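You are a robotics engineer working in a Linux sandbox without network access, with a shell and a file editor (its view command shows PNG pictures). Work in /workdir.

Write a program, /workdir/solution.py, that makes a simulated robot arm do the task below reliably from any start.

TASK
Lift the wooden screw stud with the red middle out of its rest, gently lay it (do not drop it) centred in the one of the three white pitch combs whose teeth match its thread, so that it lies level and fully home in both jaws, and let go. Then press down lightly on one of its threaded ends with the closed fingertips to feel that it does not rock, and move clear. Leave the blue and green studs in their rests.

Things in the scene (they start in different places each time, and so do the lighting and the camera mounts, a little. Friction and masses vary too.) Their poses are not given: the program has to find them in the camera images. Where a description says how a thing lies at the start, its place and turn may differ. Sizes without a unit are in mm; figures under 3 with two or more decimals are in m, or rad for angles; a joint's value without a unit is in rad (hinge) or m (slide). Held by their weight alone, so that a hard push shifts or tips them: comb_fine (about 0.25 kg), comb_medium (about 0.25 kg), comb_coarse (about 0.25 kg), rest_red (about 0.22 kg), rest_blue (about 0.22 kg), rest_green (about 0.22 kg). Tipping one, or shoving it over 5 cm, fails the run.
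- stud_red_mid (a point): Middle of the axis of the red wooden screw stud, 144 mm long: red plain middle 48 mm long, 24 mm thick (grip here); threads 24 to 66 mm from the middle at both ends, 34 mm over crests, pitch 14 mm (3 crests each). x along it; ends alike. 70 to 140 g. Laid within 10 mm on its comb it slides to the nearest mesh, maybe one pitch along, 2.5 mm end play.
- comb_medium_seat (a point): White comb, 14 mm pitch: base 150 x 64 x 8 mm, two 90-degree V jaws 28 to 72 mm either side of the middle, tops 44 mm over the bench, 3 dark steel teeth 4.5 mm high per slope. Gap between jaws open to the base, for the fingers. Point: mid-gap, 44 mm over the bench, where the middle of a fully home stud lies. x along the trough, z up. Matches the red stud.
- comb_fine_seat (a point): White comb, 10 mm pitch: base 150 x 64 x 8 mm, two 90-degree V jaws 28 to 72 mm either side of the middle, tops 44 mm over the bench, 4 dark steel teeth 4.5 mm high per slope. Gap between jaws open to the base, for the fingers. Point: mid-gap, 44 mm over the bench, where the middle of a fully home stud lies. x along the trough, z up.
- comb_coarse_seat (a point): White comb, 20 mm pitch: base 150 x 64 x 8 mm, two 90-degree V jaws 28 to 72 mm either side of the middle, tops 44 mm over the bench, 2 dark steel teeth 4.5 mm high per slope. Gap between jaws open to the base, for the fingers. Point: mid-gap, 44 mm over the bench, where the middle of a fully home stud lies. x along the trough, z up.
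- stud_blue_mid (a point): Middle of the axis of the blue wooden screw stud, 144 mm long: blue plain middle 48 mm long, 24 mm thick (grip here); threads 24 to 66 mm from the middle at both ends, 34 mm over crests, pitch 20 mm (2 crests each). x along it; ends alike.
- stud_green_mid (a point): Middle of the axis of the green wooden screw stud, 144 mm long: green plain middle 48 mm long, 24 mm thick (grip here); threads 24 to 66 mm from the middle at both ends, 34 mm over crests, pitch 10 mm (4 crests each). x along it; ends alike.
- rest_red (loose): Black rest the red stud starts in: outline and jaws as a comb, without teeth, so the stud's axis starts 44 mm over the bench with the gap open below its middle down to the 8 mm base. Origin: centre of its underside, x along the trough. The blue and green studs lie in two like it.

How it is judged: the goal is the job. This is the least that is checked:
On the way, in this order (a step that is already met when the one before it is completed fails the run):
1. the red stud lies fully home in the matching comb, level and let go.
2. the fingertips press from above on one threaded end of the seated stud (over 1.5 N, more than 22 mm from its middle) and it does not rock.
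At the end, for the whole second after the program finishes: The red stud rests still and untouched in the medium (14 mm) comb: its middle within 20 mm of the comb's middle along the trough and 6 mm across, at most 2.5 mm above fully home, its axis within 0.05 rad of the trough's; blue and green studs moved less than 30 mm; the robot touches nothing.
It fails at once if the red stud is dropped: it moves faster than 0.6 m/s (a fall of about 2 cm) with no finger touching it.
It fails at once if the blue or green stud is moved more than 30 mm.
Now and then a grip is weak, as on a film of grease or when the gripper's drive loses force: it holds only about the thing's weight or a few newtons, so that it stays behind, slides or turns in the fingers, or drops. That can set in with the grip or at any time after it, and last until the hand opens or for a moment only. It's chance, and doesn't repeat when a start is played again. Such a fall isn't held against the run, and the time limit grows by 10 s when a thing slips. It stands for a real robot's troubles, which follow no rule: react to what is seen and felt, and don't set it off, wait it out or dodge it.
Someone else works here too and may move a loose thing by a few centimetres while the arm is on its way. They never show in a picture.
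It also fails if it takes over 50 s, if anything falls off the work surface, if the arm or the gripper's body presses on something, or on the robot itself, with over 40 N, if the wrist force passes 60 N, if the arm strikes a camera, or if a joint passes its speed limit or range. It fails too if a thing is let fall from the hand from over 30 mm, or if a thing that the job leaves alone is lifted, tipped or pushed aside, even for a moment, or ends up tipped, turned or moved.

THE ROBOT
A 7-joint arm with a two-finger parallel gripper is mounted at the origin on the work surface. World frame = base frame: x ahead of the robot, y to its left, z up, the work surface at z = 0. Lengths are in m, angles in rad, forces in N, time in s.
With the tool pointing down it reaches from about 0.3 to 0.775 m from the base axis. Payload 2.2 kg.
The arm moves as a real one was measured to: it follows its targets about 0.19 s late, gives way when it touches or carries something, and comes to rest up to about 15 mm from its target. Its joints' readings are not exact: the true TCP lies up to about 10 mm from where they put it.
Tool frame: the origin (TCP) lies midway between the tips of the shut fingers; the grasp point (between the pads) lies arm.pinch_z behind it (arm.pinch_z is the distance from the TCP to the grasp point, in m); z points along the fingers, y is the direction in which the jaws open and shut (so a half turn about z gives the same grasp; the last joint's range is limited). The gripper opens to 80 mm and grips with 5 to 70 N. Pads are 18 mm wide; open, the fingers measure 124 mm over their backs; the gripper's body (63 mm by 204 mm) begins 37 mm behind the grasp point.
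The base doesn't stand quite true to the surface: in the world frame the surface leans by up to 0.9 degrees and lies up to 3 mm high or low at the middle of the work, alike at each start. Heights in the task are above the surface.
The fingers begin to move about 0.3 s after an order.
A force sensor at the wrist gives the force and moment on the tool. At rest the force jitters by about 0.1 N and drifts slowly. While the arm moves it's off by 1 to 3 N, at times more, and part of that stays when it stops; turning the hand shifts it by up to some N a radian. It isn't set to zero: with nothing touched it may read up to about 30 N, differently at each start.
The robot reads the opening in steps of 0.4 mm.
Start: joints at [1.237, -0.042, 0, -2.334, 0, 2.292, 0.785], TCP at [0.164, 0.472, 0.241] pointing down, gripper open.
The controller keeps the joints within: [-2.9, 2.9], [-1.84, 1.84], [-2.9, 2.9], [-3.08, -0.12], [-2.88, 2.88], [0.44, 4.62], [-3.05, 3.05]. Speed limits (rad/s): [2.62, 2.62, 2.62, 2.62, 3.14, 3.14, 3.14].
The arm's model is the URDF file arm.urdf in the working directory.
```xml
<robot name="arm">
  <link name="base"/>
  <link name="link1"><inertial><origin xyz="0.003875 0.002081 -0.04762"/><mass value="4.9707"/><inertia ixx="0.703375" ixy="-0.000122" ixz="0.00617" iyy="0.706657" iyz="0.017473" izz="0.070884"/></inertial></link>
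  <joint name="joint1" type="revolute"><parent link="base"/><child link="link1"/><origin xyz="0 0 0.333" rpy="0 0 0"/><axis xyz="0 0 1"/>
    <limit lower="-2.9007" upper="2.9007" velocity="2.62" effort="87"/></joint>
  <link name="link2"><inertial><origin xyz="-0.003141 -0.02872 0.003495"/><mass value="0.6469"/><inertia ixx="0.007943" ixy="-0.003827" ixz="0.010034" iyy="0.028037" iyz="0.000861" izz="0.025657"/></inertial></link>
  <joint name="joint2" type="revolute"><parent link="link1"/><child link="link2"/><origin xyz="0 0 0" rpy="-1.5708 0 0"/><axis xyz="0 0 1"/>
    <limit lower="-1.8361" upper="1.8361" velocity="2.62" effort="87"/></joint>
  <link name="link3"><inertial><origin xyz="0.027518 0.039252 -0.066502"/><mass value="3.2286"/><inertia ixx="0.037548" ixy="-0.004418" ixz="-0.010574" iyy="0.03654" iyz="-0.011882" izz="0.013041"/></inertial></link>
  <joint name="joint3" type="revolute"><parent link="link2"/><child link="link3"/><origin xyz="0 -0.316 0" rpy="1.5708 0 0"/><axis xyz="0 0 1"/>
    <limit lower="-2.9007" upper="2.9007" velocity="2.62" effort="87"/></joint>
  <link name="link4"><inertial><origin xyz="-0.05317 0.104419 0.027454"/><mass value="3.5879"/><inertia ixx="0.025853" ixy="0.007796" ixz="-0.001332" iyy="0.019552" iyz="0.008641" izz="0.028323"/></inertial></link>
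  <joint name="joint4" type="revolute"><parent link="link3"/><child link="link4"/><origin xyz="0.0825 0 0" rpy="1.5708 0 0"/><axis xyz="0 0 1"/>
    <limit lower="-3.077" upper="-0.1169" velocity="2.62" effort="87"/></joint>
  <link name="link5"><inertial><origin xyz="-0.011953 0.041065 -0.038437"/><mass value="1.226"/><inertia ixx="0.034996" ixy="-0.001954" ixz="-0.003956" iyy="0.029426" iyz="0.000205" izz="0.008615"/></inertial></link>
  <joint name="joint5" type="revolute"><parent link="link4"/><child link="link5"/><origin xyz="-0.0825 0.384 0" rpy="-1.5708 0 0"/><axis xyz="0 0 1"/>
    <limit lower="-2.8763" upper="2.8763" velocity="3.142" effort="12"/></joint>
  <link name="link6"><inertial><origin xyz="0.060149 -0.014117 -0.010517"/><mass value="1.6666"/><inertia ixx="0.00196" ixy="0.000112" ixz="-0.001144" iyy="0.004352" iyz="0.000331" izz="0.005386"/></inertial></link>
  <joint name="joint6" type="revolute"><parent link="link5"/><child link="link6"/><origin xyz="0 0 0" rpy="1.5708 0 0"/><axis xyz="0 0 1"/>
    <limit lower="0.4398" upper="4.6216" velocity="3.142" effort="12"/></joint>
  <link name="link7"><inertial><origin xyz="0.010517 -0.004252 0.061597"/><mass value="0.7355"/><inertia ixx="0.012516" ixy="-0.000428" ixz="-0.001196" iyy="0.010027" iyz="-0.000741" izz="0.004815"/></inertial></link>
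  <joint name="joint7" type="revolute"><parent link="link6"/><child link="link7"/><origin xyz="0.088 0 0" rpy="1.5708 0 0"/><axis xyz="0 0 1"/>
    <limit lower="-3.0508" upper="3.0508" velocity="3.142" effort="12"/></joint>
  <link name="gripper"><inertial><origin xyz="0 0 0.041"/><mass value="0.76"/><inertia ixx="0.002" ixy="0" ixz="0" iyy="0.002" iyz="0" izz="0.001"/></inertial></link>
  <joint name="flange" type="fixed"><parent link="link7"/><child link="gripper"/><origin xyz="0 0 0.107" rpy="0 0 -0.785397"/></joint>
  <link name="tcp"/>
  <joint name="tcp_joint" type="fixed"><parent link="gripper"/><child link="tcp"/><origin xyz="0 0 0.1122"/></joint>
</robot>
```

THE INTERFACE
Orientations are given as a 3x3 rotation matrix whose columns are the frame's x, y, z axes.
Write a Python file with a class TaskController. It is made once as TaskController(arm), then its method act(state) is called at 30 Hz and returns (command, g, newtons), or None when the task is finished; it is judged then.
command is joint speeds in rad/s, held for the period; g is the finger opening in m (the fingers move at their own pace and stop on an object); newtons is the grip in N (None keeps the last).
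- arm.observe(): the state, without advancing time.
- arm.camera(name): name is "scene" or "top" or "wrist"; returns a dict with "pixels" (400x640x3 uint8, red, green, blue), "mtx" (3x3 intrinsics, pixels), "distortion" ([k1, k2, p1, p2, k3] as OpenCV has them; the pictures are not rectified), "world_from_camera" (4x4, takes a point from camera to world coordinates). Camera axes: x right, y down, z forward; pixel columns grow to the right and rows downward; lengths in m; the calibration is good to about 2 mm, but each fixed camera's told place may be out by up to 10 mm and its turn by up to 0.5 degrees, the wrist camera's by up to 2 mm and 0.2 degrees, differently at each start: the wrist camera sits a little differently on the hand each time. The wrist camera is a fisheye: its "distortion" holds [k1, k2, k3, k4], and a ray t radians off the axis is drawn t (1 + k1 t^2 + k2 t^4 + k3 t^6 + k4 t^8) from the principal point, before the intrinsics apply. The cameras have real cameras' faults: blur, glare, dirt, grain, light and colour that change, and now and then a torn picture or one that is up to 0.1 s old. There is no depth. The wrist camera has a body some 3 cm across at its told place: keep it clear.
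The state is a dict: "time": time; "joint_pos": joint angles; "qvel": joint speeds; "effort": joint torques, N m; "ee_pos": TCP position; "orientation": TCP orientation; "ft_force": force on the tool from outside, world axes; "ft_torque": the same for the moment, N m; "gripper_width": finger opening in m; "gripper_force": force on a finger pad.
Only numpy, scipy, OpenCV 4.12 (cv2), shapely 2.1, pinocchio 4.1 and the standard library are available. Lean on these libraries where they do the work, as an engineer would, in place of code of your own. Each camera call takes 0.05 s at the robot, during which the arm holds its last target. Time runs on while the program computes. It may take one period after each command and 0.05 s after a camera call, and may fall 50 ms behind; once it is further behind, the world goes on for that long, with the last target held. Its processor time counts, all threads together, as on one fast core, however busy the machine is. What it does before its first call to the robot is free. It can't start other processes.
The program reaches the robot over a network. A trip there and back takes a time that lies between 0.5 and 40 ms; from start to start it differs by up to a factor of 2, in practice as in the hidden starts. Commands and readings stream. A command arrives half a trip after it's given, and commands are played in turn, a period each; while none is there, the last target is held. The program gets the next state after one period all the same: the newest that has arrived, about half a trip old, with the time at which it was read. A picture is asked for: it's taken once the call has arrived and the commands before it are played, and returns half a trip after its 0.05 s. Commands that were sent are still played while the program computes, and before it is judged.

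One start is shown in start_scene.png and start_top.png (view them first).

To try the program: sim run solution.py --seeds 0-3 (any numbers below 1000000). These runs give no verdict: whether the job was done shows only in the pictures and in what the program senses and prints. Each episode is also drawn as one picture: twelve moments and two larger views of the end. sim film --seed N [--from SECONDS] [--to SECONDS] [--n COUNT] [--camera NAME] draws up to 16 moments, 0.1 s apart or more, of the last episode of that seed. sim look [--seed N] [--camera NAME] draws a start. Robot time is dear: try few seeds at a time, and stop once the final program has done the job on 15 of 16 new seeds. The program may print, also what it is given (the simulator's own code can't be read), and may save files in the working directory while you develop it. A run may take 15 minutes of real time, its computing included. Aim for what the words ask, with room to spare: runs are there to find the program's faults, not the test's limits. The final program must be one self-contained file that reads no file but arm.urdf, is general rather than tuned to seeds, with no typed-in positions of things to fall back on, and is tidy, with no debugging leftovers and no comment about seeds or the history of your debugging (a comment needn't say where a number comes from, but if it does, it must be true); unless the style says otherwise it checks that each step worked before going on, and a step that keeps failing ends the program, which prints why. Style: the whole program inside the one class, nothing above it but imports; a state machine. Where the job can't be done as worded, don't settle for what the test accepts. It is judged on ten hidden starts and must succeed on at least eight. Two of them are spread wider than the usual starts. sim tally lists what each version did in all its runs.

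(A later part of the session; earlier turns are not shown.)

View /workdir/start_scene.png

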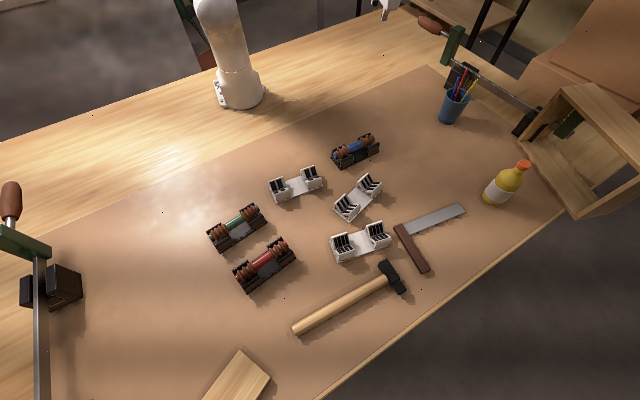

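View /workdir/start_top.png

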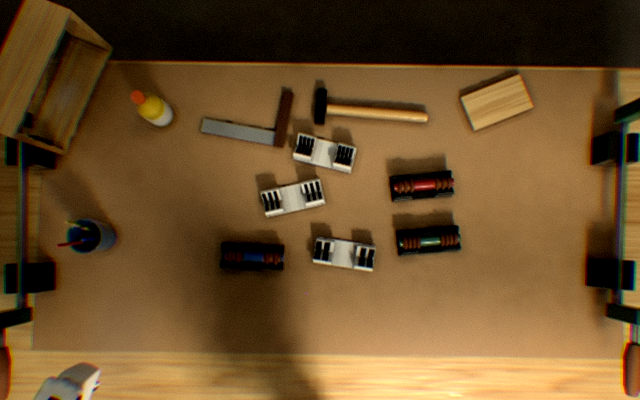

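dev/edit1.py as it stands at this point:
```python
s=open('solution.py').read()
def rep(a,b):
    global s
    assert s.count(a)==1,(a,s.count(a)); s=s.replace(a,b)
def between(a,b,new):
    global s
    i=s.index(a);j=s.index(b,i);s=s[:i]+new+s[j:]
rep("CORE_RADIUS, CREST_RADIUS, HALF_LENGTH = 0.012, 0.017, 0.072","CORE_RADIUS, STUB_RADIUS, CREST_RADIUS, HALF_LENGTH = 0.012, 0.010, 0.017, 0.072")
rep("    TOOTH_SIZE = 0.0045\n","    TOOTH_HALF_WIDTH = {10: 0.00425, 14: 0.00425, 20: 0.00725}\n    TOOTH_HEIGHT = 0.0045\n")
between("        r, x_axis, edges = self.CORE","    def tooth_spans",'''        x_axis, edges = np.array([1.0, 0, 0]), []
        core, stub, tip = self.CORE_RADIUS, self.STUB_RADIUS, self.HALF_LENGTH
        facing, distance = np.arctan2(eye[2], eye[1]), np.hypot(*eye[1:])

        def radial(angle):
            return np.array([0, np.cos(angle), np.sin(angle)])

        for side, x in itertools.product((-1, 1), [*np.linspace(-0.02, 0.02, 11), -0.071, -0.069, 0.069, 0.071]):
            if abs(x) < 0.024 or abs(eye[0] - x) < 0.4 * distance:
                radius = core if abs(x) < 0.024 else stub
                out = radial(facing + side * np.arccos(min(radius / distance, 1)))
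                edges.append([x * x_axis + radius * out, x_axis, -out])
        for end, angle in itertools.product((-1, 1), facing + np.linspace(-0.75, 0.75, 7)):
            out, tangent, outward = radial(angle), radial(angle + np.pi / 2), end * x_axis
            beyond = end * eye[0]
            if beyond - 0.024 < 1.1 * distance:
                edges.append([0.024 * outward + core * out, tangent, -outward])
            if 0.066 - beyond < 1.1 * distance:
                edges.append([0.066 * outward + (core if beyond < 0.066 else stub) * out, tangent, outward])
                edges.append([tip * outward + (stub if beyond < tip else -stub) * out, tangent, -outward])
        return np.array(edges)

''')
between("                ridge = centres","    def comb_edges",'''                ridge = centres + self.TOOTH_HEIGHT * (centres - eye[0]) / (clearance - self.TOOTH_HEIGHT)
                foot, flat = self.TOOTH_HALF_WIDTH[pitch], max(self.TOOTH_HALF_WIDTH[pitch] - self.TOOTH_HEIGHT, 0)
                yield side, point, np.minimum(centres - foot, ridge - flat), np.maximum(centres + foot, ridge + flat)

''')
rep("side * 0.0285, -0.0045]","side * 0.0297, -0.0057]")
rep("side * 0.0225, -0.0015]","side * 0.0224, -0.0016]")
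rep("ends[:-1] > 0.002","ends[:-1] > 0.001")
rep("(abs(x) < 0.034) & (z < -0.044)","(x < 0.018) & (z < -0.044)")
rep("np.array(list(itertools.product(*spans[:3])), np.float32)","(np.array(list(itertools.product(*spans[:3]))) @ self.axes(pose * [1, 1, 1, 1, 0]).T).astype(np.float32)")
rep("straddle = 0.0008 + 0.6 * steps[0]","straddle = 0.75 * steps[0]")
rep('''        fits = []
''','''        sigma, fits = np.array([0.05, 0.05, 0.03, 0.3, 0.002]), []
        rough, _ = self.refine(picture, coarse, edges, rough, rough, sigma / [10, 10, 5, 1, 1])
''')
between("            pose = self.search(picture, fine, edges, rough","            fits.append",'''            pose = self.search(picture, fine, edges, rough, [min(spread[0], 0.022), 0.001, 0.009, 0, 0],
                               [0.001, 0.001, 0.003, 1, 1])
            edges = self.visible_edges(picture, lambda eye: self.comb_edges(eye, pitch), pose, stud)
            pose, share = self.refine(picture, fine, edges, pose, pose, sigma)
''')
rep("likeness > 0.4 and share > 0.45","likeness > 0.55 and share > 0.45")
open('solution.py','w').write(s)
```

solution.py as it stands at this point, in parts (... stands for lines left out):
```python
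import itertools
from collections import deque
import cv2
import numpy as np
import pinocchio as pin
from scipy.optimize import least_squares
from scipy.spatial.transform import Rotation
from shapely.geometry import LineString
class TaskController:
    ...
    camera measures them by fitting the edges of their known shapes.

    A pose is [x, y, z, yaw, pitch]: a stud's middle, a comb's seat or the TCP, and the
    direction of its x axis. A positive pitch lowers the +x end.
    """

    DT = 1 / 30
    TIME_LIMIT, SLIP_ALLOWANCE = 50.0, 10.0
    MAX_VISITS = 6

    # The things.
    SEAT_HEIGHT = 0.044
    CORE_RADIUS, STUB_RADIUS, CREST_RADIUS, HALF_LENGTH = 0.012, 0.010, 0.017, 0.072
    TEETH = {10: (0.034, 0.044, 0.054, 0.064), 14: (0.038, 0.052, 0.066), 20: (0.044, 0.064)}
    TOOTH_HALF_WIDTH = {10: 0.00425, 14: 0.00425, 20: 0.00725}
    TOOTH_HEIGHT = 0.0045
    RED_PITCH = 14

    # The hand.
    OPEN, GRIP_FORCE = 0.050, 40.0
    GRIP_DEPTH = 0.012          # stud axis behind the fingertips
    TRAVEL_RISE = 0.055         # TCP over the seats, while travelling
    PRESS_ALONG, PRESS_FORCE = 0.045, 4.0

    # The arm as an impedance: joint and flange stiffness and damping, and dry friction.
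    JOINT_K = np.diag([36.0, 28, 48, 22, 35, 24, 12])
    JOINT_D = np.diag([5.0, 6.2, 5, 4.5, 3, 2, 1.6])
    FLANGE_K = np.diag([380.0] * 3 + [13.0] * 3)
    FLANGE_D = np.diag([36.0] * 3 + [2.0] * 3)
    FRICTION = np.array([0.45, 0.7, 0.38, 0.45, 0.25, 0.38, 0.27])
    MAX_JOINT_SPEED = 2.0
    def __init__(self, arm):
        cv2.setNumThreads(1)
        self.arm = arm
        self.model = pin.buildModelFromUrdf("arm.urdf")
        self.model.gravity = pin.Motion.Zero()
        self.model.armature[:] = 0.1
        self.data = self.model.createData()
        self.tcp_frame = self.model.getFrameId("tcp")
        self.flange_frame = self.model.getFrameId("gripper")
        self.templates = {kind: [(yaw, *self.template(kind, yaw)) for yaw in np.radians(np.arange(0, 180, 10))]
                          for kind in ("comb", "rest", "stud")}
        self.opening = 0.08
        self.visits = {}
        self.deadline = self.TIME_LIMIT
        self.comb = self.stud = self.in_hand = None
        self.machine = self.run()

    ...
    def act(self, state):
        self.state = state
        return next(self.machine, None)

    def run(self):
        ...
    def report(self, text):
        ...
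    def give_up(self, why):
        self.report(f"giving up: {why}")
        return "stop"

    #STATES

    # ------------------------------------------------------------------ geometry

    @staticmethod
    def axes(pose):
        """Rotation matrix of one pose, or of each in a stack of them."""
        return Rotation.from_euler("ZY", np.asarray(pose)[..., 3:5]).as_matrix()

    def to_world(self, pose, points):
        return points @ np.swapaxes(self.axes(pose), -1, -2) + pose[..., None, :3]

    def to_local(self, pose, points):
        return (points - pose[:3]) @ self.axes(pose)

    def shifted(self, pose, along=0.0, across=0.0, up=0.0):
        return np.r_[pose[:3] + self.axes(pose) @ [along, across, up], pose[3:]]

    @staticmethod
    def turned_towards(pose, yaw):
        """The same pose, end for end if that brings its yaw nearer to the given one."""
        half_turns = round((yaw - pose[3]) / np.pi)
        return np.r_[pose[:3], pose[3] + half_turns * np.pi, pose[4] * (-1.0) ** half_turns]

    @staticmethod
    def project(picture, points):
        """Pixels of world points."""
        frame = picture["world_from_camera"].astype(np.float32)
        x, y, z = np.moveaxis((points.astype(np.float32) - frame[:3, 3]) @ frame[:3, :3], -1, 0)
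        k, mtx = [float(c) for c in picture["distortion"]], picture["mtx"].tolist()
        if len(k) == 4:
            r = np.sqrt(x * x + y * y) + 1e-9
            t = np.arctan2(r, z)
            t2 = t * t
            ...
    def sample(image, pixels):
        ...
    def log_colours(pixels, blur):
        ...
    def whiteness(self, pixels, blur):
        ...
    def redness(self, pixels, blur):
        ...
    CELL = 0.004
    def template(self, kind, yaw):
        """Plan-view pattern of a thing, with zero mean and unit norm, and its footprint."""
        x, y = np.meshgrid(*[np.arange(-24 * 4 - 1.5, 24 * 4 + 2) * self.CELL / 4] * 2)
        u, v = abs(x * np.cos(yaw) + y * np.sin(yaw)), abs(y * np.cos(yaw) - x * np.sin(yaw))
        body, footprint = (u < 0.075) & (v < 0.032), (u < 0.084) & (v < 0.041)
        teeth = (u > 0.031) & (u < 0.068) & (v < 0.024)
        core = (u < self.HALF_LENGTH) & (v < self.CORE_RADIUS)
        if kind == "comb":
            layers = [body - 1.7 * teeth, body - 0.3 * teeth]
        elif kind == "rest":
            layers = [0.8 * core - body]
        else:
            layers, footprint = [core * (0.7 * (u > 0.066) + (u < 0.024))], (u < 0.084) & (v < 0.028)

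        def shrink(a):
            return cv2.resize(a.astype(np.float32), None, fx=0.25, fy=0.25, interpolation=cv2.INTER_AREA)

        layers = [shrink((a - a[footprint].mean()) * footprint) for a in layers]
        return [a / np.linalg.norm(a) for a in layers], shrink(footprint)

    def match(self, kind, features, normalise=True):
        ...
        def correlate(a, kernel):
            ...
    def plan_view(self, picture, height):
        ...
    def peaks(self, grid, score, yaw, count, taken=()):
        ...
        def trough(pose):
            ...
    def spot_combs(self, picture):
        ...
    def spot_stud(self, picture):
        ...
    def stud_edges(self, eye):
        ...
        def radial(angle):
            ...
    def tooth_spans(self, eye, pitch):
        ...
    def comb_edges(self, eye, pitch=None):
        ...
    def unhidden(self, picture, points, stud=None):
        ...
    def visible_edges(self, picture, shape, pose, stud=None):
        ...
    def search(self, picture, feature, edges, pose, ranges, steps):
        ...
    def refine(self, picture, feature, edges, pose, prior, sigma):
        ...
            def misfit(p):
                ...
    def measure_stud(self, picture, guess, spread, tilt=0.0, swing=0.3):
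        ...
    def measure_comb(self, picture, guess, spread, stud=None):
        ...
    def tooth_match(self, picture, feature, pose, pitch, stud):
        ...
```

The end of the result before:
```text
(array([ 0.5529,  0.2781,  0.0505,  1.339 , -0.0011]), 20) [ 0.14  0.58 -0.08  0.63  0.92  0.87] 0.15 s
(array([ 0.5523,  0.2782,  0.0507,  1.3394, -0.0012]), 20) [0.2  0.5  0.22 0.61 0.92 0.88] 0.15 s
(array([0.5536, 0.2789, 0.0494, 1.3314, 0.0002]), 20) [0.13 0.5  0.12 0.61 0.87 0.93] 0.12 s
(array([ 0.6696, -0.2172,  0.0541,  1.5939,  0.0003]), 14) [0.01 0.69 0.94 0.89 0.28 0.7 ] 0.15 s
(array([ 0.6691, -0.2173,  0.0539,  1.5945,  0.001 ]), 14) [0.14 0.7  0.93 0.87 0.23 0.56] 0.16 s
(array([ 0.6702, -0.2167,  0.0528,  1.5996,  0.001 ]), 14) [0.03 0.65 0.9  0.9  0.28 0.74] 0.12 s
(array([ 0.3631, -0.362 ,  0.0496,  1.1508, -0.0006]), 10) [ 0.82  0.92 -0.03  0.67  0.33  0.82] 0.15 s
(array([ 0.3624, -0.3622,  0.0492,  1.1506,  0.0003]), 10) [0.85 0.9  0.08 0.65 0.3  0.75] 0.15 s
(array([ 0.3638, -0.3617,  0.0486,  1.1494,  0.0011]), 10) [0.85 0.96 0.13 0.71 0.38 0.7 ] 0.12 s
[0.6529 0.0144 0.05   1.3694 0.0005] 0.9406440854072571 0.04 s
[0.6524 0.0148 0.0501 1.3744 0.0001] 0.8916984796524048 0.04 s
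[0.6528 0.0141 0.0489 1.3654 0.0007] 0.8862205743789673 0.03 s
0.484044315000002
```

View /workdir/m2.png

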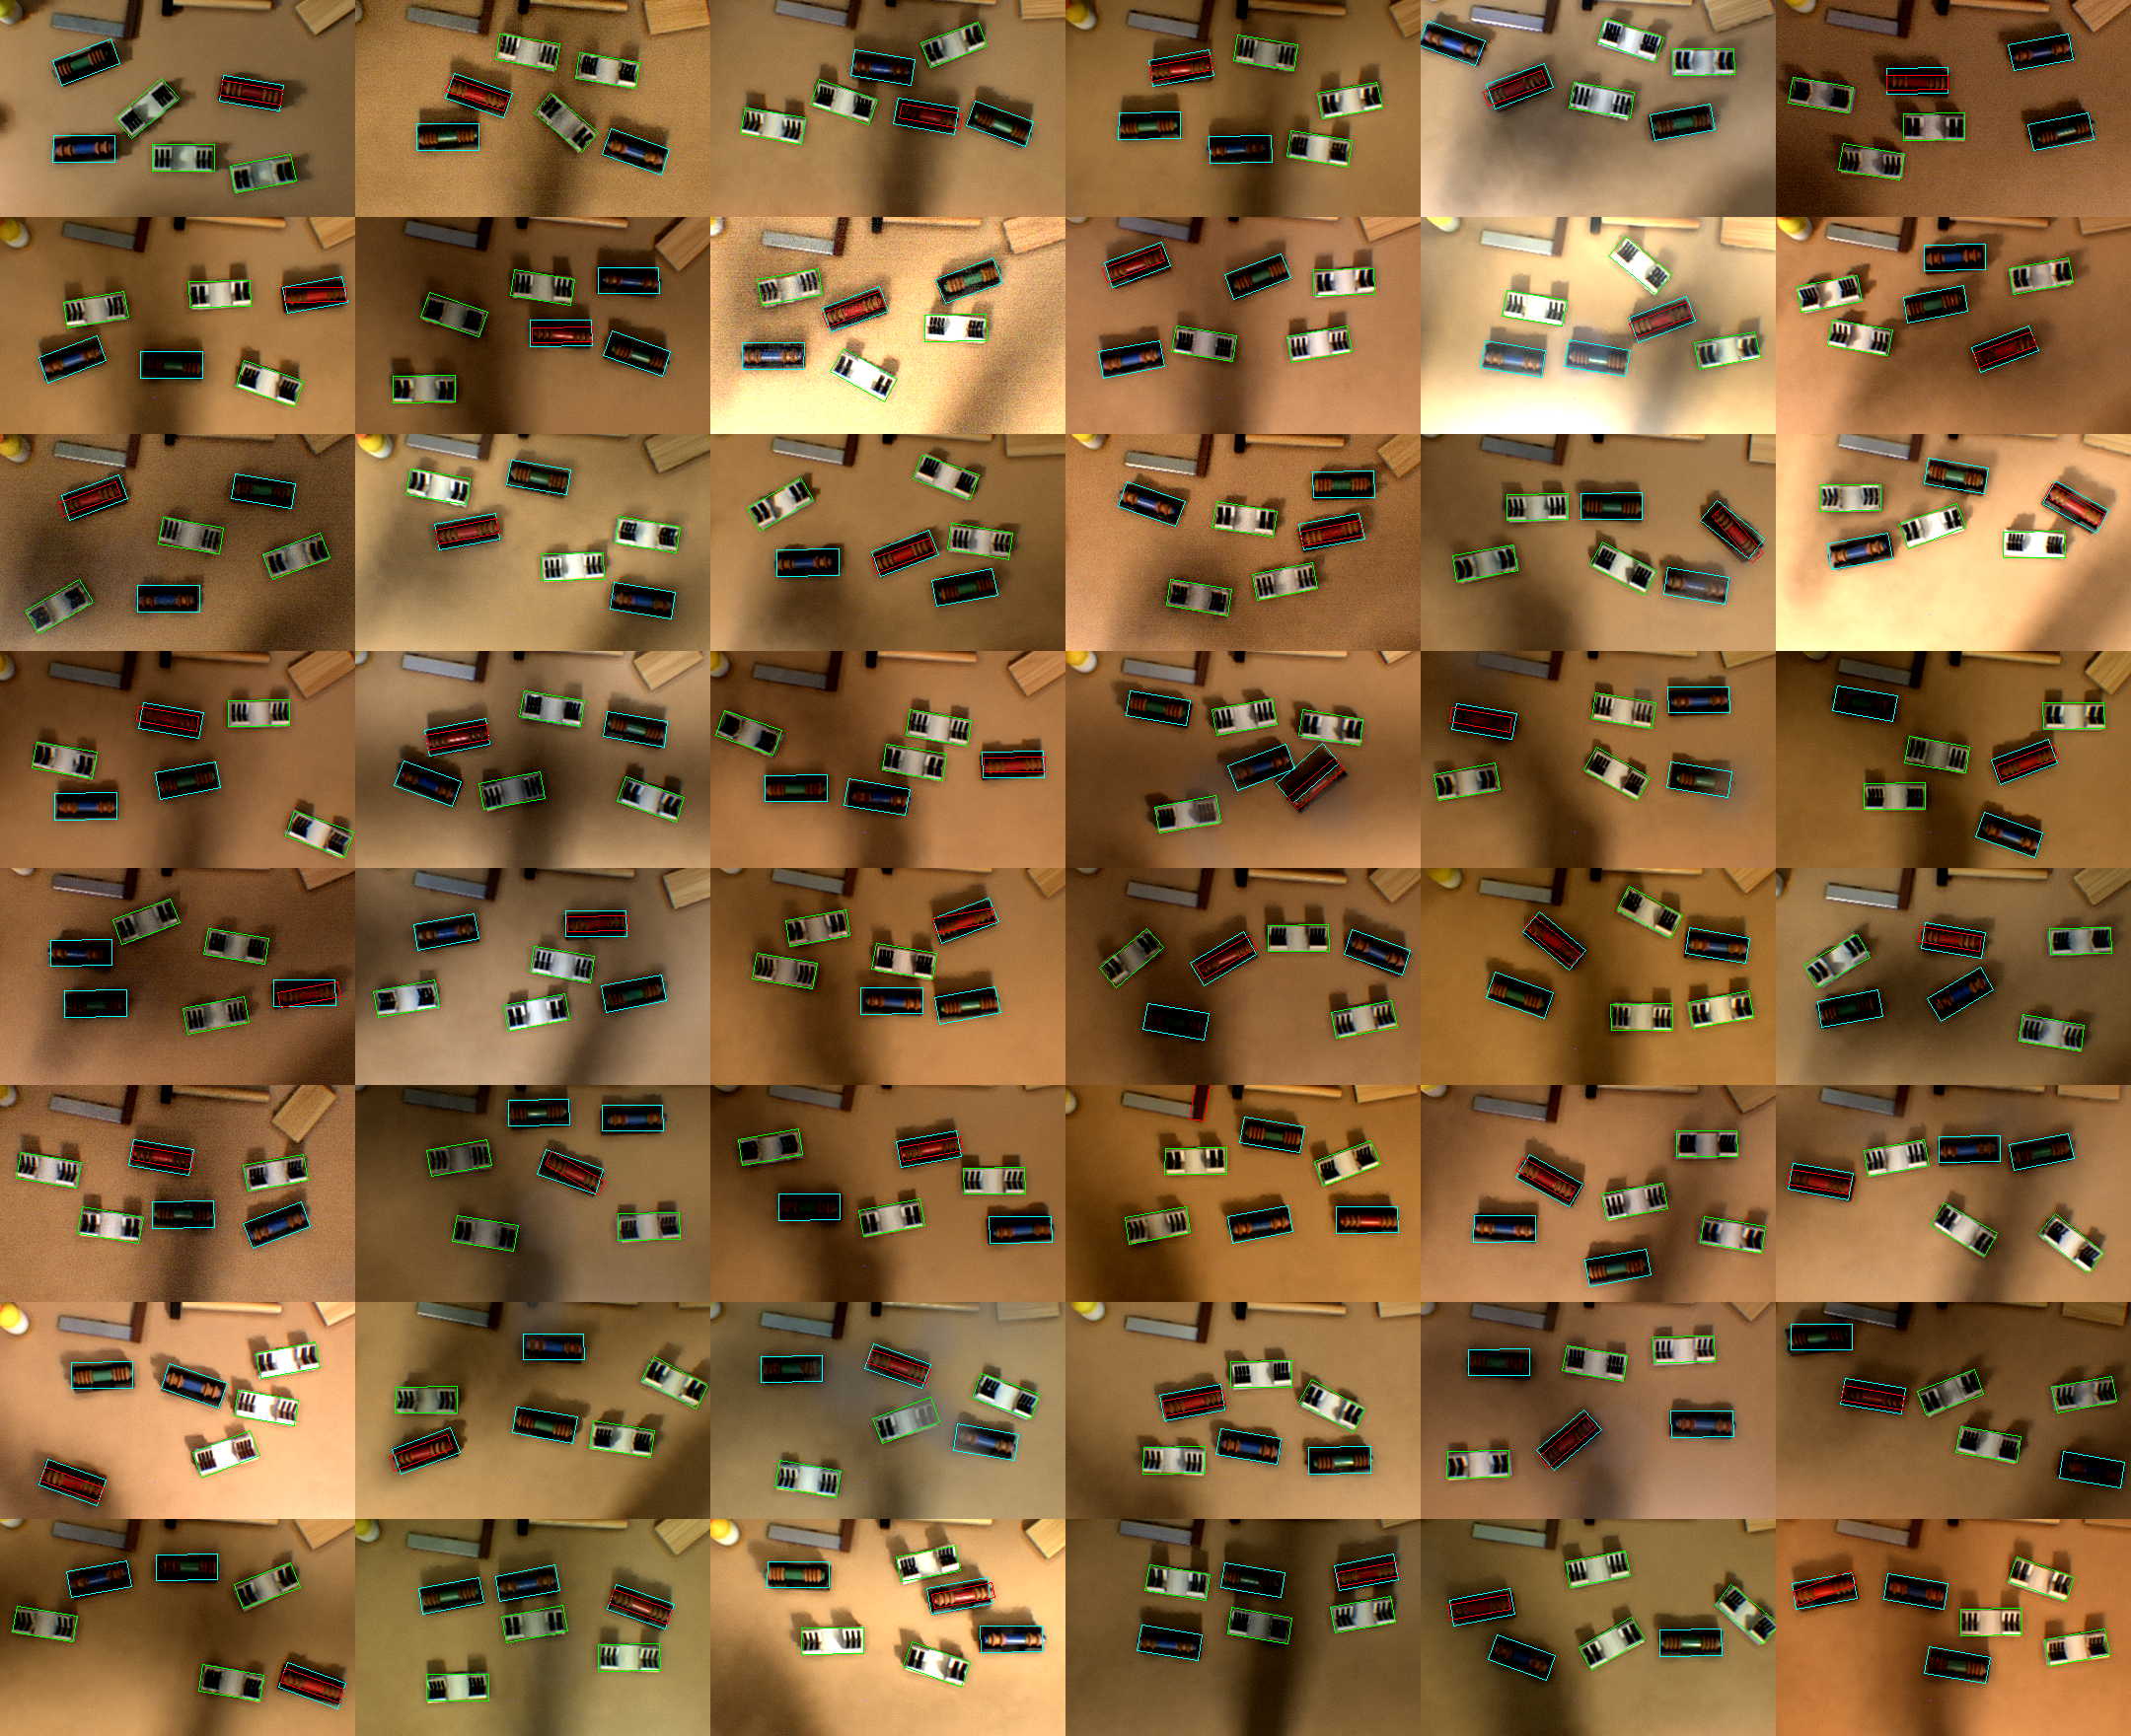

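```bash
cd /workdir; cat > dev/edit2.py <<'E'
exec(open('dev/edit1.py').read().split('rep("CORE_')[0])
rep("[core * (0.7 * (u > 0.066) + (u < 0.024))]","[core * np.select([u < 0.024, u < 0.066], [1, -0.15], 0.7)]")
rep("    TIME_LIMIT, SLIP_ALLOWANCE = 50.0, 10.0\n","")
rep("        self.deadline = self.TIME_LIMIT\n","")
rep("        self.comb = self.stud = self.in_hand = None\n","""        self.comb = self.stud = None
        self.in_hand = None         # the held stud's pose relative to the TCP's
        self.disturbed = False      # the stud may lie anywhere, at any slant
        self.forces = deque(maxlen=8)
""")
rep("        self.state = state\n","        self.state = state\n        self.forces.append(state[\"ft_force\"])\n")
rep("PRESS_FORCE = 0.045, 4.0","PRESS_FORCE = 0.045, 4.5")
rep("    #STATES\n",'''    def state_survey(self):
        """Find the things roughly in the top camera, with the arm out of its view."""
        self.opening = 0.08
        if self.visits["survey"] > 1:
            yield from self.travel(self.park)
        picture = self.arm.camera("top")
        self.stud_guesses = [self.reachable_way(pose) for pose in self.spot_stud(picture)]
        if self.comb is not None:
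            return "find_stud"
        combs, rests = self.spot_combs(picture)
        self.comb_guesses = [self.reachable_way(pose) for pose in sorted(combs[:3], key=lambda pose: -pose[1])]
        self.stud_guesses.sort(key=lambda pose: all(np.linalg.norm((pose - rest)[:2]) > 0.03 for rest in rests))
        return "find_comb"

    def state_find_comb(self):
        """Look at the combs in turn until one has the stud's pitch."""
        for guess in self.comb_guesses:
            for along, across in ((-0.03, 0), (-0.005, 0.02)):
                picture = yield from self.look(self.shifted(guess, along, across, 0.07))
                pose, pitch = self.measure_comb(picture, guess, [0.048, 0.048, 0.012])
                if pose is not None:
                    break
            self.report(f"comb with pitch {pitch} mm" if pitch else "could not make out a comb")
            if pitch == self.RED_PITCH:
                self.comb = pose
                return "find_stud"
        return "survey"

    def state_find_stud(self):
        """Look closely where the red stud may be."""
        self.opening = 0.08
        for guess in self.stud_guesses[:2]:
            for along, across in ((-0.03, 0), (-0.005, 0.02)):
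                picture = yield from self.look(self.shifted(guess, along, across, 0.07))
                if self.disturbed:
                    self.stud = self.measure_stud(picture, guess, [0.05, 0.05, 0.024], tilt=0.4, swing=0.5)
                else:
                    self.stud = self.measure_stud(picture, guess, [0.05, 0.05, 0.012])
                if self.stud is not None:
                    return "grasp"
        self.report("the red stud is not where it was expected")
        self.disturbed = True
        return "survey"

    def state_grasp(self):
        """Measure the stud again from just above, lower the fingers round it and shut them."""
        self.opening = self.OPEN
        picture = yield from self.look(self.shifted(self.level(self.stud), -0.012, 0, 0.05))
        stud = self.measure_stud(picture, self.stud, [0.04, 0.04, 0], tilt=0.1 * self.disturbed, swing=0.2)
        if stud is None:
            return self.look_again_at(self.stud, "lost sight of the stud")
        moved, self.stud = np.linalg.norm((stud - self.stud)[:3]), stud
        if moved > 0.008:
            self.report("the stud has moved")
            return "grasp"
        on_bench = stud[2] < self.comb[2] - 0.016
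        grip = self.shifted(np.r_[stud[:4], np.clip(stud[4], -0.3, 0.3)], up=-0.009 if on_bench else -self.GRIP_DEPTH)
        yield from self.move(self.shifted(grip, up=0.04))
        yield from self.settle()
        yield from self.move(grip, speed=0.07, max_force=7.0)
        yield from self.settle()
        if self.to_local(stud, self.tcp()[:3])[2] > -0.003:
            self.relax()
            return self.look_again_at(stud, "the fingers met something on the way down")
        yield from self.set_fingers(0.0)
        if abs(self.state["gripper_width"] - 2 * self.CORE_RADIUS) > 0.003:
            yield from self.set_fingers(self.OPEN)
            return self.look_again_at(stud, "the fingers did not shut on the stud's middle")
        self.relax()
        along, _, up = self.to_local(self.tcp(), stud[:3])
        self.in_hand = np.array([along, 0, up, 0, stud[4] - self.tcp()[4]])
        return "lift"

    def state_lift(self):
        """Lift straight up and see that the stud came along."""
        height = max(self.stud[2], self.comb[2]) + self.TRAVEL_RISE
        yield from self.move(np.r_[self.goal[:2], height, self.goal[3:]], speed=0.12)
        picture = yield from self.take_picture()
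        if not self.check_hold(picture):
            return (yield from self.slipped(self.stud))
        return "aim"

    def state_aim(self):
        """Carry the stud alongside the comb, where it does not hide it, and measure both."""
        inward = 1 if self.to_local(self.comb, np.zeros(3))[1] > 0 else -1
        side = inward if self.visits["aim"] % 3 else -inward
        beside = self.shifted(self.comb, -0.03, side * 0.07 - 0.008, self.TRAVEL_RISE + 0.01)
        yield from self.move(self.hand_for(beside), speed=0.25)
        picture = yield from self.take_picture()
        if not self.check_hold(picture):
            return (yield from self.slipped(None))
        comb, pitch = self.measure_comb(picture, self.comb, [0.048, 0.048, 0], self.held_stud())
        if pitch != self.RED_PITCH:
            self.report("could not make out the matching comb")
            return "aim"
        moved, self.comb = np.linalg.norm((comb - self.comb)[:3]), comb
        if moved > 0.012:
            self.report("the comb has moved")
            return "aim"
        return "lay"

    def state_lay(self):
        """Lower the stud into the comb until it is felt to land, and let go."""
        yield from self.move(self.hand_for(self.shifted(self.comb, up=0.05)), speed=0.2)
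        clear = yield from self.move(self.hand_for(self.shifted(self.comb, up=0.018)), speed=0.08, max_force=7.0)
        picture = yield from self.take_picture()
        if not self.check_hold(picture):
            return (yield from self.slipped(self.comb))
        if clear:
            yield from self.move(self.hand_for(self.shifted(self.comb, up=0.014)))
            yield from self.settle()
            yield from self.feel_down(0.026, 0.018, 3.5)
            picture = yield from self.take_picture()
            if not self.check_hold(picture):
                return (yield from self.slipped(self.comb))
        height = self.held_stud()[2] - self.comb[2]
        self.relax()
        if not -0.006 < height < 0.009:
            self.report(f"the stud stopped {1000 * height:.0f} mm from its seat")
            yield from self.move(np.r_[self.goal[:2], self.comb[2] + self.TRAVEL_RISE, self.goal[3:]], speed=0.12)
            return "aim"
        self.report(f"the stud landed {1000 * height:+.1f} mm from its seat; letting go")
        yield from self.set_fingers(self.OPEN - 0.006)
        self.in_hand = None
        return "inspect"

    def state_inspect(self):
        """See that the stud lies home, level and centred."""
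        fault = yield from self.check_seat()
        return self.look_again_at(self.stud, fault) if fault else "press"

    def state_press(self):
        """Press lightly on one threaded end with the shut fingertips; it must not give."""
        crest = self.shifted(self.level(self.stud), -self.PRESS_ALONG, 0, self.CREST_RADIUS)
        yield from self.set_fingers(0.0)
        yield from self.move(self.shifted(crest, up=0.012), speed=0.12, max_force=7.0)
        yield from self.settle()
        yield from self.feel_down(0.026, 0.012, self.PRESS_FORCE)
        yield from self.hold(0.6)
        loaded = [z for force, z in self.felt if force > 2.0]
        force, height = self.push(), self.tcp()[2] - crest[2]
        give = loaded[0] - self.tcp()[2] if loaded else 0.0
        self.report(f"pressed with {force:.1f} N, {1000 * height:+.1f} mm from the crest; it gave {1000 * give:.1f} mm")
        self.relax()
        yield from self.move(self.shifted(self.goal, up=0.04), speed=0.1)
        if force < 2.5 or abs(height) > 0.006 or give > 0.002:
            self.report("the stud did not feel firm")
            return "inspect"
        return "move_clear"

    def state_move_clear(self):
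        """See that the press left the stud home, and rise clear."""
        fault = yield from self.check_seat()
        if fault:
            return self.look_again_at(self.stud, fault)
        yield from self.move(self.shifted(self.goal, up=0.06))
        yield from self.settle()
        self.report("done: the stud is home and does not rock")
        return "done"

    def state_stop(self):
        """Rise clear; a held stud stays in the hand."""
        yield from self.move(np.r_[self.goal[:2], max(self.goal[2], 0.15), self.goal[3:]], speed=0.1)
        return "done"

    # ------------------------------------------------------------------ checks and recovery

    def look_again_at(self, pose, why):
        self.report(why)
        self.stud_guesses = [np.r_[pose[:2], self.comb[2], pose[3], 0]]
        self.disturbed = True
        return "find_stud"

    def slipped(self, below):
        """The stud has left the fingers: look for it `below`, or all over the bench."""
        self.in_hand = None
        yield from self.set_fingers(self.OPEN)
        if below is not None:
            return self.look_again_at(below, "the stud slipped out")
        self.report("the stud fell on the way")
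        self.disturbed = True
        return "survey"

    def check_hold(self, picture):
        """Whether the stud is still between the fingers; follows any slide or turn in them."""
        if picture["opening"] < 0.015:
            return False
        stud = self.measure_stud(picture, self.held_stud(), [0.01, 0, 0.012], tilt=0.6, swing=0.02)
        if stud is not None:
            self.in_hand = np.r_[self.to_local(self.tcp(), stud[:3]), (stud - self.tcp())[3:]]
        return True

    def check_seat(self):
        """Look at the stud in the comb; returns what is wrong, or None."""
        self.stud = self.comb
        for along, across in ((-0.03, 0), (-0.005, 0.02)):
            picture = yield from self.look(self.shifted(self.comb, along, across, 0.06))
            stud = self.measure_stud(picture, self.comb, [0.02, 0.01, 0.012], tilt=0.2, swing=0.1)
            if stud is None:
                fault = "the stud is not seen in the comb"
                continue
            self.stud = stud
            offset = self.to_local(self.comb, stud[:3])
            text = (f"{np.round(1000 * offset, 1)} mm along, across and above its seat, "
                    f"turned {stud[3] - self.comb[3]:+.3f} and tilted {stud[4]:+.3f} rad")
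            if np.all(abs(offset) < [0.006, 0.004, 0.004]) and np.all(abs(stud - self.comb)[3:] < 0.045):
                self.report("the stud lies home: " + text)
                return None
            fault = "the stud is not home: " + text
        return fault

    def held_stud(self):
        tcp = self.tcp()
        return np.r_[self.shifted(tcp, *self.in_hand[:3])[:3], tcp[3:] + self.in_hand[3:]]

    def hand_for(self, stud):
        """The TCP pose that puts the held stud at the given pose."""
        angles = [stud[3] - self.in_hand[3], np.clip(stud[4] - self.in_hand[4], -0.45, 0.45)]
        return self.shifted(np.r_[stud[:3], angles], *-self.in_hand[:3])

    # ------------------------------------------------------------------ motion

    def tcp(self):
        x, y, z = self.state["orientation"][:, 0]
        yaw = self.goal[3] + np.angle(complex(x, y) * np.exp(-1j * self.goal[3]))
        return np.r_[self.state["ee_pos"], yaw, -np.arcsin(z)]

    def start_servo(self):
        joints = np.array(self.state["joint_pos"])
        self.target = joints.copy()
        self.path = deque([joints] * 6, maxlen=6)
        self.sliding, self.trim = np.zeros(7), np.zeros(7)
        self.touching = False
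        self.goal = np.zeros(5)
        self.goal = self.park = self.tcp()

    def solve(self, pose):
        """Joints for a TCP pose, near the last ones and with the elbow kept upright."""
        joints, rotation = self.path[-1].copy(), self.axes(pose) * [1, -1, -1]
        for _ in range(4):
            jacobian = pin.computeFrameJacobian(self.model, self.data, joints, self.tcp_frame, pin.LOCAL_WORLD_ALIGNED)
            now = pin.updateFramePlacement(self.model, self.data, self.tcp_frame)
            error = np.r_[pose[:3] - now.translation, pin.log3(rotation @ now.rotation.T)]
            jacobian[:, 2] = 0
            joints += jacobian.T @ np.linalg.solve(jacobian @ jacobian.T + 1e-4 * np.eye(6), error)
            joints = np.clip(joints, self.model.lowerPositionLimit + 0.1, self.model.upperPositionLimit - 0.1)
            joints[3] = min(joints[3], -0.6)
        return joints

    def servo(self):
        """One command towards self.goal, leading the arm by what its impedance needs."""
        self.path.append(self.solve(self.goal))
        before, joints, after = self.path[-3], self.path[-2], self.path[-1]
        speed, acceleration = (after - before) / (2 * self.DT), (after - 2 * joints + before) / self.DT ** 2
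        jacobian = pin.computeFrameJacobian(self.model, self.data, joints, self.flange_frame, pin.LOCAL_WORLD_ALIGNED)
        stiffness = self.JOINT_K + jacobian.T @ self.FLANGE_K @ jacobian
        damping = self.JOINT_D + jacobian.T @ self.FLANGE_D @ jacobian
        # The arm is due where the path was a moment ago; at speed that moment is too uncertain to use.
        error = (self.path[0] + self.path[1]) / 2 - self.state["joint_pos"]
        error /= 1 + (abs(after - self.path[0]).max() / 0.04) ** 2
        if not self.touching:
            self.trim = np.clip(self.trim + 2.5 * self.DT * stiffness @ error, -3, 3)
        self.sliding = np.clip(self.sliding + speed * self.DT / 0.0005, -1, 1)
        torque = (pin.rnea(self.model, self.data, joints, speed, np.clip(acceleration, -6, 6))
                  + damping @ speed + self.FRICTION * self.sliding + self.trim)
        target = joints + np.linalg.solve(stiffness, torque) + 0.6 * error
        command = (target - self.target) / self.DT
        command /= max(1, abs(command).max() / self.MAX_JOINT_SPEED)
        self.target = self.target + command * self.DT
        return command, self.opening, self.GRIP_FORCE

    def relax(self):
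        """Take the pose the arm has been pushed to as its goal, so that it stops pressing."""
        self.goal = self.tcp()
        self.path.extend([self.solve(self.goal)] * self.path.maxlen)
        self.sliding[:] = 0
        self.touching = False

    def hold(self, seconds):
        for _ in range(round(seconds / self.DT)):
            yield self.servo()

    def settle(self):
        """Wait until the arm has stood still for longer than a picture can be old."""
        trail = deque(maxlen=6)
        for tick in range(40):
            yield self.servo()
            trail.append(self.tcp() * [1, 1, 1, 0.15, 0.15])
            if tick >= 7 and np.ptp(trail, axis=0).max() < 0.0004:
                return

    def force(self, samples=3):
        return np.mean(list(self.forces)[-samples:], 0)

    def push(self):
        """Upward force on the tool since the last feel_down began."""
        return (self.force() - self.tare)[2]

    def move(self, goal, speed=0.4, max_force=np.inf):
        """Straight, smooth move at a peak speed; returns False if a force cut it short."""
        start, tare = self.goal, self.force(8)
        distance, turn = np.linalg.norm((goal - start)[:3]), abs(goal - start)[3:].max()
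        duration = max(0.35, 1.875 * distance / speed, 2.6 * np.sqrt(distance), 1.875 * turn / 1.3)
        for u in np.linspace(0, 1, int(duration / self.DT) + 2)[1:]:
            self.goal = start + (goal - start) * u ** 3 * (10 - 15 * u + 6 * u * u)
            yield self.servo()
            if np.linalg.norm(self.force() - tare) > max_force:
                self.relax()
                return False
        return True

    def travel(self, goal):
        """Rise over the things first if the hand is among them, then move."""
        floor = self.SEAT_HEIGHT if self.comb is None else self.comb[2]
        if self.goal[2] < floor + 0.035:
            yield from self.move(np.r_[self.goal[:2], floor + 0.045, self.goal[3:]], speed=0.15)
        yield from self.move(np.r_[goal[:2], max(goal[2], floor + 0.045), goal[3:]], speed=0.5)

    def feel_down(self, depth, speed, force):
        """Sink slowly, by at most `depth`, until something pushes back with `force`."""
        self.tare, self.felt, self.touching = self.force(5), [], True
        for _ in range(int(depth / speed / self.DT)):
            self.goal = self.goal - [0, 0, speed * self.DT, 0, 0]
            yield self.servo()
            self.felt.append((self.push(), self.tcp()[2]))
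            if self.push() > force:
                return

    def set_fingers(self, opening):
        """Open or shut the fingers and wait until they have stopped."""
        self.opening, widths = opening, deque(maxlen=5)
        touching, self.touching = self.touching, True
        for tick in range(75):
            yield self.servo()
            widths.append(self.state["gripper_width"])
            if tick >= 16 and np.ptp(widths) < 0.0005:
                break
        self.touching = touching

    def take_picture(self):
        yield from self.settle()
        picture = self.arm.camera("wrist")
        self.state = self.arm.observe()
        return dict(picture, tcp=self.state["ee_pos"], orientation=self.state["orientation"],
                    opening=self.state["gripper_width"])

    def look(self, pose):
        yield from self.travel(pose)
        return (yield from self.take_picture())
''')
between("    @staticmethod\n    def turned_towards","    @staticmethod\n    def project",'''    @staticmethod
    def level(pose):
        return np.r_[pose[:4], 0]

    @staticmethod
    def reachable_way(pose):
        """A level pose, turned end for end if need be to keep the last joint in its range."""
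        easy = (np.pi + np.arctan2(pose[1], pose[0])) / 2
        return np.r_[pose[:3], pose[3] + np.pi * round((easy - pose[3]) / np.pi), 0]

''')
open('solution.py','w').write(s)
E
python3 dev/edit2.py
cat > dev/tail.py <<'E'


import pickle as _pk, hashlib as _h
_Base = TaskController
class TaskController(_Base):
    def __init__(s, arm):
        super().__init__(arm); s.log=[]; s.calls=[]; s.tag=None
    def act(s, st):
        if s.tag is None: s.tag=_h.md5(np.round(st['ft_force']).tobytes()).hexdigest()[:6]; print('tag',s.tag)
        try: r=super().act(st)
        except Exception:
            s.dump(); raise
        s.log.append((st,s.goal.copy(),s.opening))
        if r is None or (st['time']>48 and len(s.log)%30==0): s.dump()
        return r
    def dump(s): _pk.dump((s.calls,s.log),open(f'data/r_{s.tag}.pkl','wb'))
    def spot_stud(s,p):
        r=super().spot_stud(p); s.calls.append(('top',s.state['time'],(p,),{},r)); return r
    def measure_stud(s,*a,**k):
        r=super().measure_stud(*a,**k); s.calls.append(('stud',s.state['time'],a,k,r))
        if VERB: print('   %.1f stud'%s.state['time'],None if r is None else np.round(r*1e3,1)); 
        return r
    def measure_comb(s,*a,**k):
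        r=super().measure_comb(*a,**k); s.calls.append(('comb',s.state['time'],a,k,r))
        if VERB: print('   %.1f comb'%s.state['time'],None if r[0] is None else np.round(r[0]*1e3,1),r[1])
        return r
    def check_hold(s,p):
        o=s.in_hand.copy(); r=super().check_hold(p)
        if VERB: print('      in hand',np.round(o*1e3,1),'->',np.round(s.in_hand*1e3,1),'w %.1f f %.1f'%(p['opening']*1e3,s.state['gripper_force']))
        return r
np.set_printoptions(suppress=True,linewidth=170)
E
cat > dev/go.sh <<'E'
cd /workdir; (cat solution.py dev/tail.py; echo "VERB=${2:-1}"; [ -n "$3" ] && cat $3) > dev/devsol.py; sim run dev/devsol.py --seeds $1
E
bash dev/go.sh 0,11
```

```text
seed 0: ran (30.72 s, 0.82 s of it while the program computed)
  peaks (forces smoothed over 0.04 s; joint_speed as a share of its limit): {'wrist_N': 5.99, 'joint_speed': 0.39}
  printed:
    tag b5cad5
       2.8 comb [ 525.2  175.9   49.7 1383.7   -0.6] 10
      2.8 s  comb with pitch 10 mm
       4.8 comb [ 612.4  -39.1   52.3 1696.6    0.4] 14
      4.8 s  comb with pitch 14 mm
       7.2 stud [ 430.5 -329.4   48.6 1200.1    0.4]
       8.2 stud [ 430.7 -329.2   48.8 1201.1    1.1]
       13.0 stud [ 432.1 -329.8  122.3 1186.7  106.1]
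          in hand [-0.2  0.  12.1  0.   1. ] -> [ -0.2  -0.8  15.2 -13.6 105.8] w 23.2 f 40.0
       15.5 stud [ 554.8  -76.9  116.6 1702.3  -23.6]
          in hand [ -0.2  -0.8  15.2 -13.6 105.8] -> [-0.2 -1.2 14.3 -6.8 81.1] w 23.2 f 40.0
       15.5 comb [ 612.2  -38.7   51.7 1700.5    0.7] 14
       17.5 stud [ 612.   -38.5   69.2 1699.3   -1. ]
          in hand [-0.2 -1.2 14.3 -6.8 81.1] -> [-0.1 -1.  14.1 -6.1 80.2] w 23.2 f 40.0
       19.5 stud [ 613.1  -38.4   54.3 1704.3   40. ]
          in hand [-0.1 -1.  14.1 -6.1 80.2] -> [  0.   -1.5  14.4  -3.  116.6] w 23.2 f 40.0
     19.5 s  the stud landed +2.6 mm from its seat; letting go
       22.0 stud [ 613.   -38.4   49.6 1711.7   18.4]
     22.0 s  the stud lies home: [ 0.2 -0.9 -2. ] mm along, across and above its seat, turned +0.011 and tilted +0.018 rad
     26.5 s  pressed with 5.9 N, +0.0 mm from the crest; it gave 0.5 mm
       28.2 stud [ 613.1  -38.5   49.5 1714.7    5.2]
     28.2 s  the stud lies home: [ 0.  -0.9 -2.1] mm along, across and above its seat, turned +0.014 and tilted +0.005 rad
     29.4 s  done: the stud is home and does not rock
seed 11: ran (29.03 s, 0.62 s of it while the program computed)
  peaks (forces smoothed over 0.04 s; joint_speed as a share of its limit): {'wrist_N': 6.15, 'joint_speed': 0.44}
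  printed:
    tag 353ac2
       2.9 comb [ 600.4  177.4   50.5 1395.1   -0.4] 14
      2.9 s  comb with pitch 14 mm
       5.1 stud [ 564.  -139.2   48.6 1874.     1.2]
       6.2 stud [ 565.4 -138.8   48.9 1872.1    3.3]
       10.9 stud [ 566.8 -138.7  121.  1858.5  138.1]
          in hand [-0.3  0.  12.1  0.   0.1] -> [ -0.3  -0.8  15.8 -13.4 133.8] w 23.6 f 16.5
       13.7 stud [ 533.9  158.3  114.5 1403.6  -46.7]
          in hand [ -0.3  -0.8  15.8 -13.4 133.8] -> [-0.4 -1.  14.4 -5.7 86.8] w 23.6 f 16.5
       13.7 comb [ 600.7  178.    50.8 1398.6   -0.4] 14
       15.8 stud [ 600.8  178.    68.7 1399.3   13.1]
          in hand [-0.4 -1.  14.4 -5.7 86.8] -> [-0.6 -1.1 14.6 -4.4 98.7] w 23.6 f 16.5
       18.0 stud [ 600.6  177.7   51.  1397.3   65.7]
          in hand [-0.6 -1.1 14.6 -4.4 98.7] -> [ -0.3  -1.1  14.   -5.9 164.1] w 23.2 f 40.0
     18.0 s  the stud landed +0.2 mm from its seat; letting go
       20.7 stud [ 601.   177.4   48.2 1401.5    4.1]
     20.7 s  the stud lies home: [-0.6 -0.3 -2.6] mm along, across and above its seat, turned +0.003 and tilted +0.004 rad
     24.8 s  pressed with 6.2 N, +0.6 mm from the crest; it gave 0.7 mm
       26.6 stud [ 601.   177.7   48.  1402.4   -1.3]
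     26.6 s  the stud lies home: [-0.3 -0.4 -2.9] mm along, across and above its seat, turned +0.004 and tilted -0.001 rad
     27.7 s  done: the stud is home and does not rock
seed 0 drawn, picture: /workdir/pics/film_6_0.png
seed 11 drawn, picture: /workdir/pics/film_6_11.png
2 run
```

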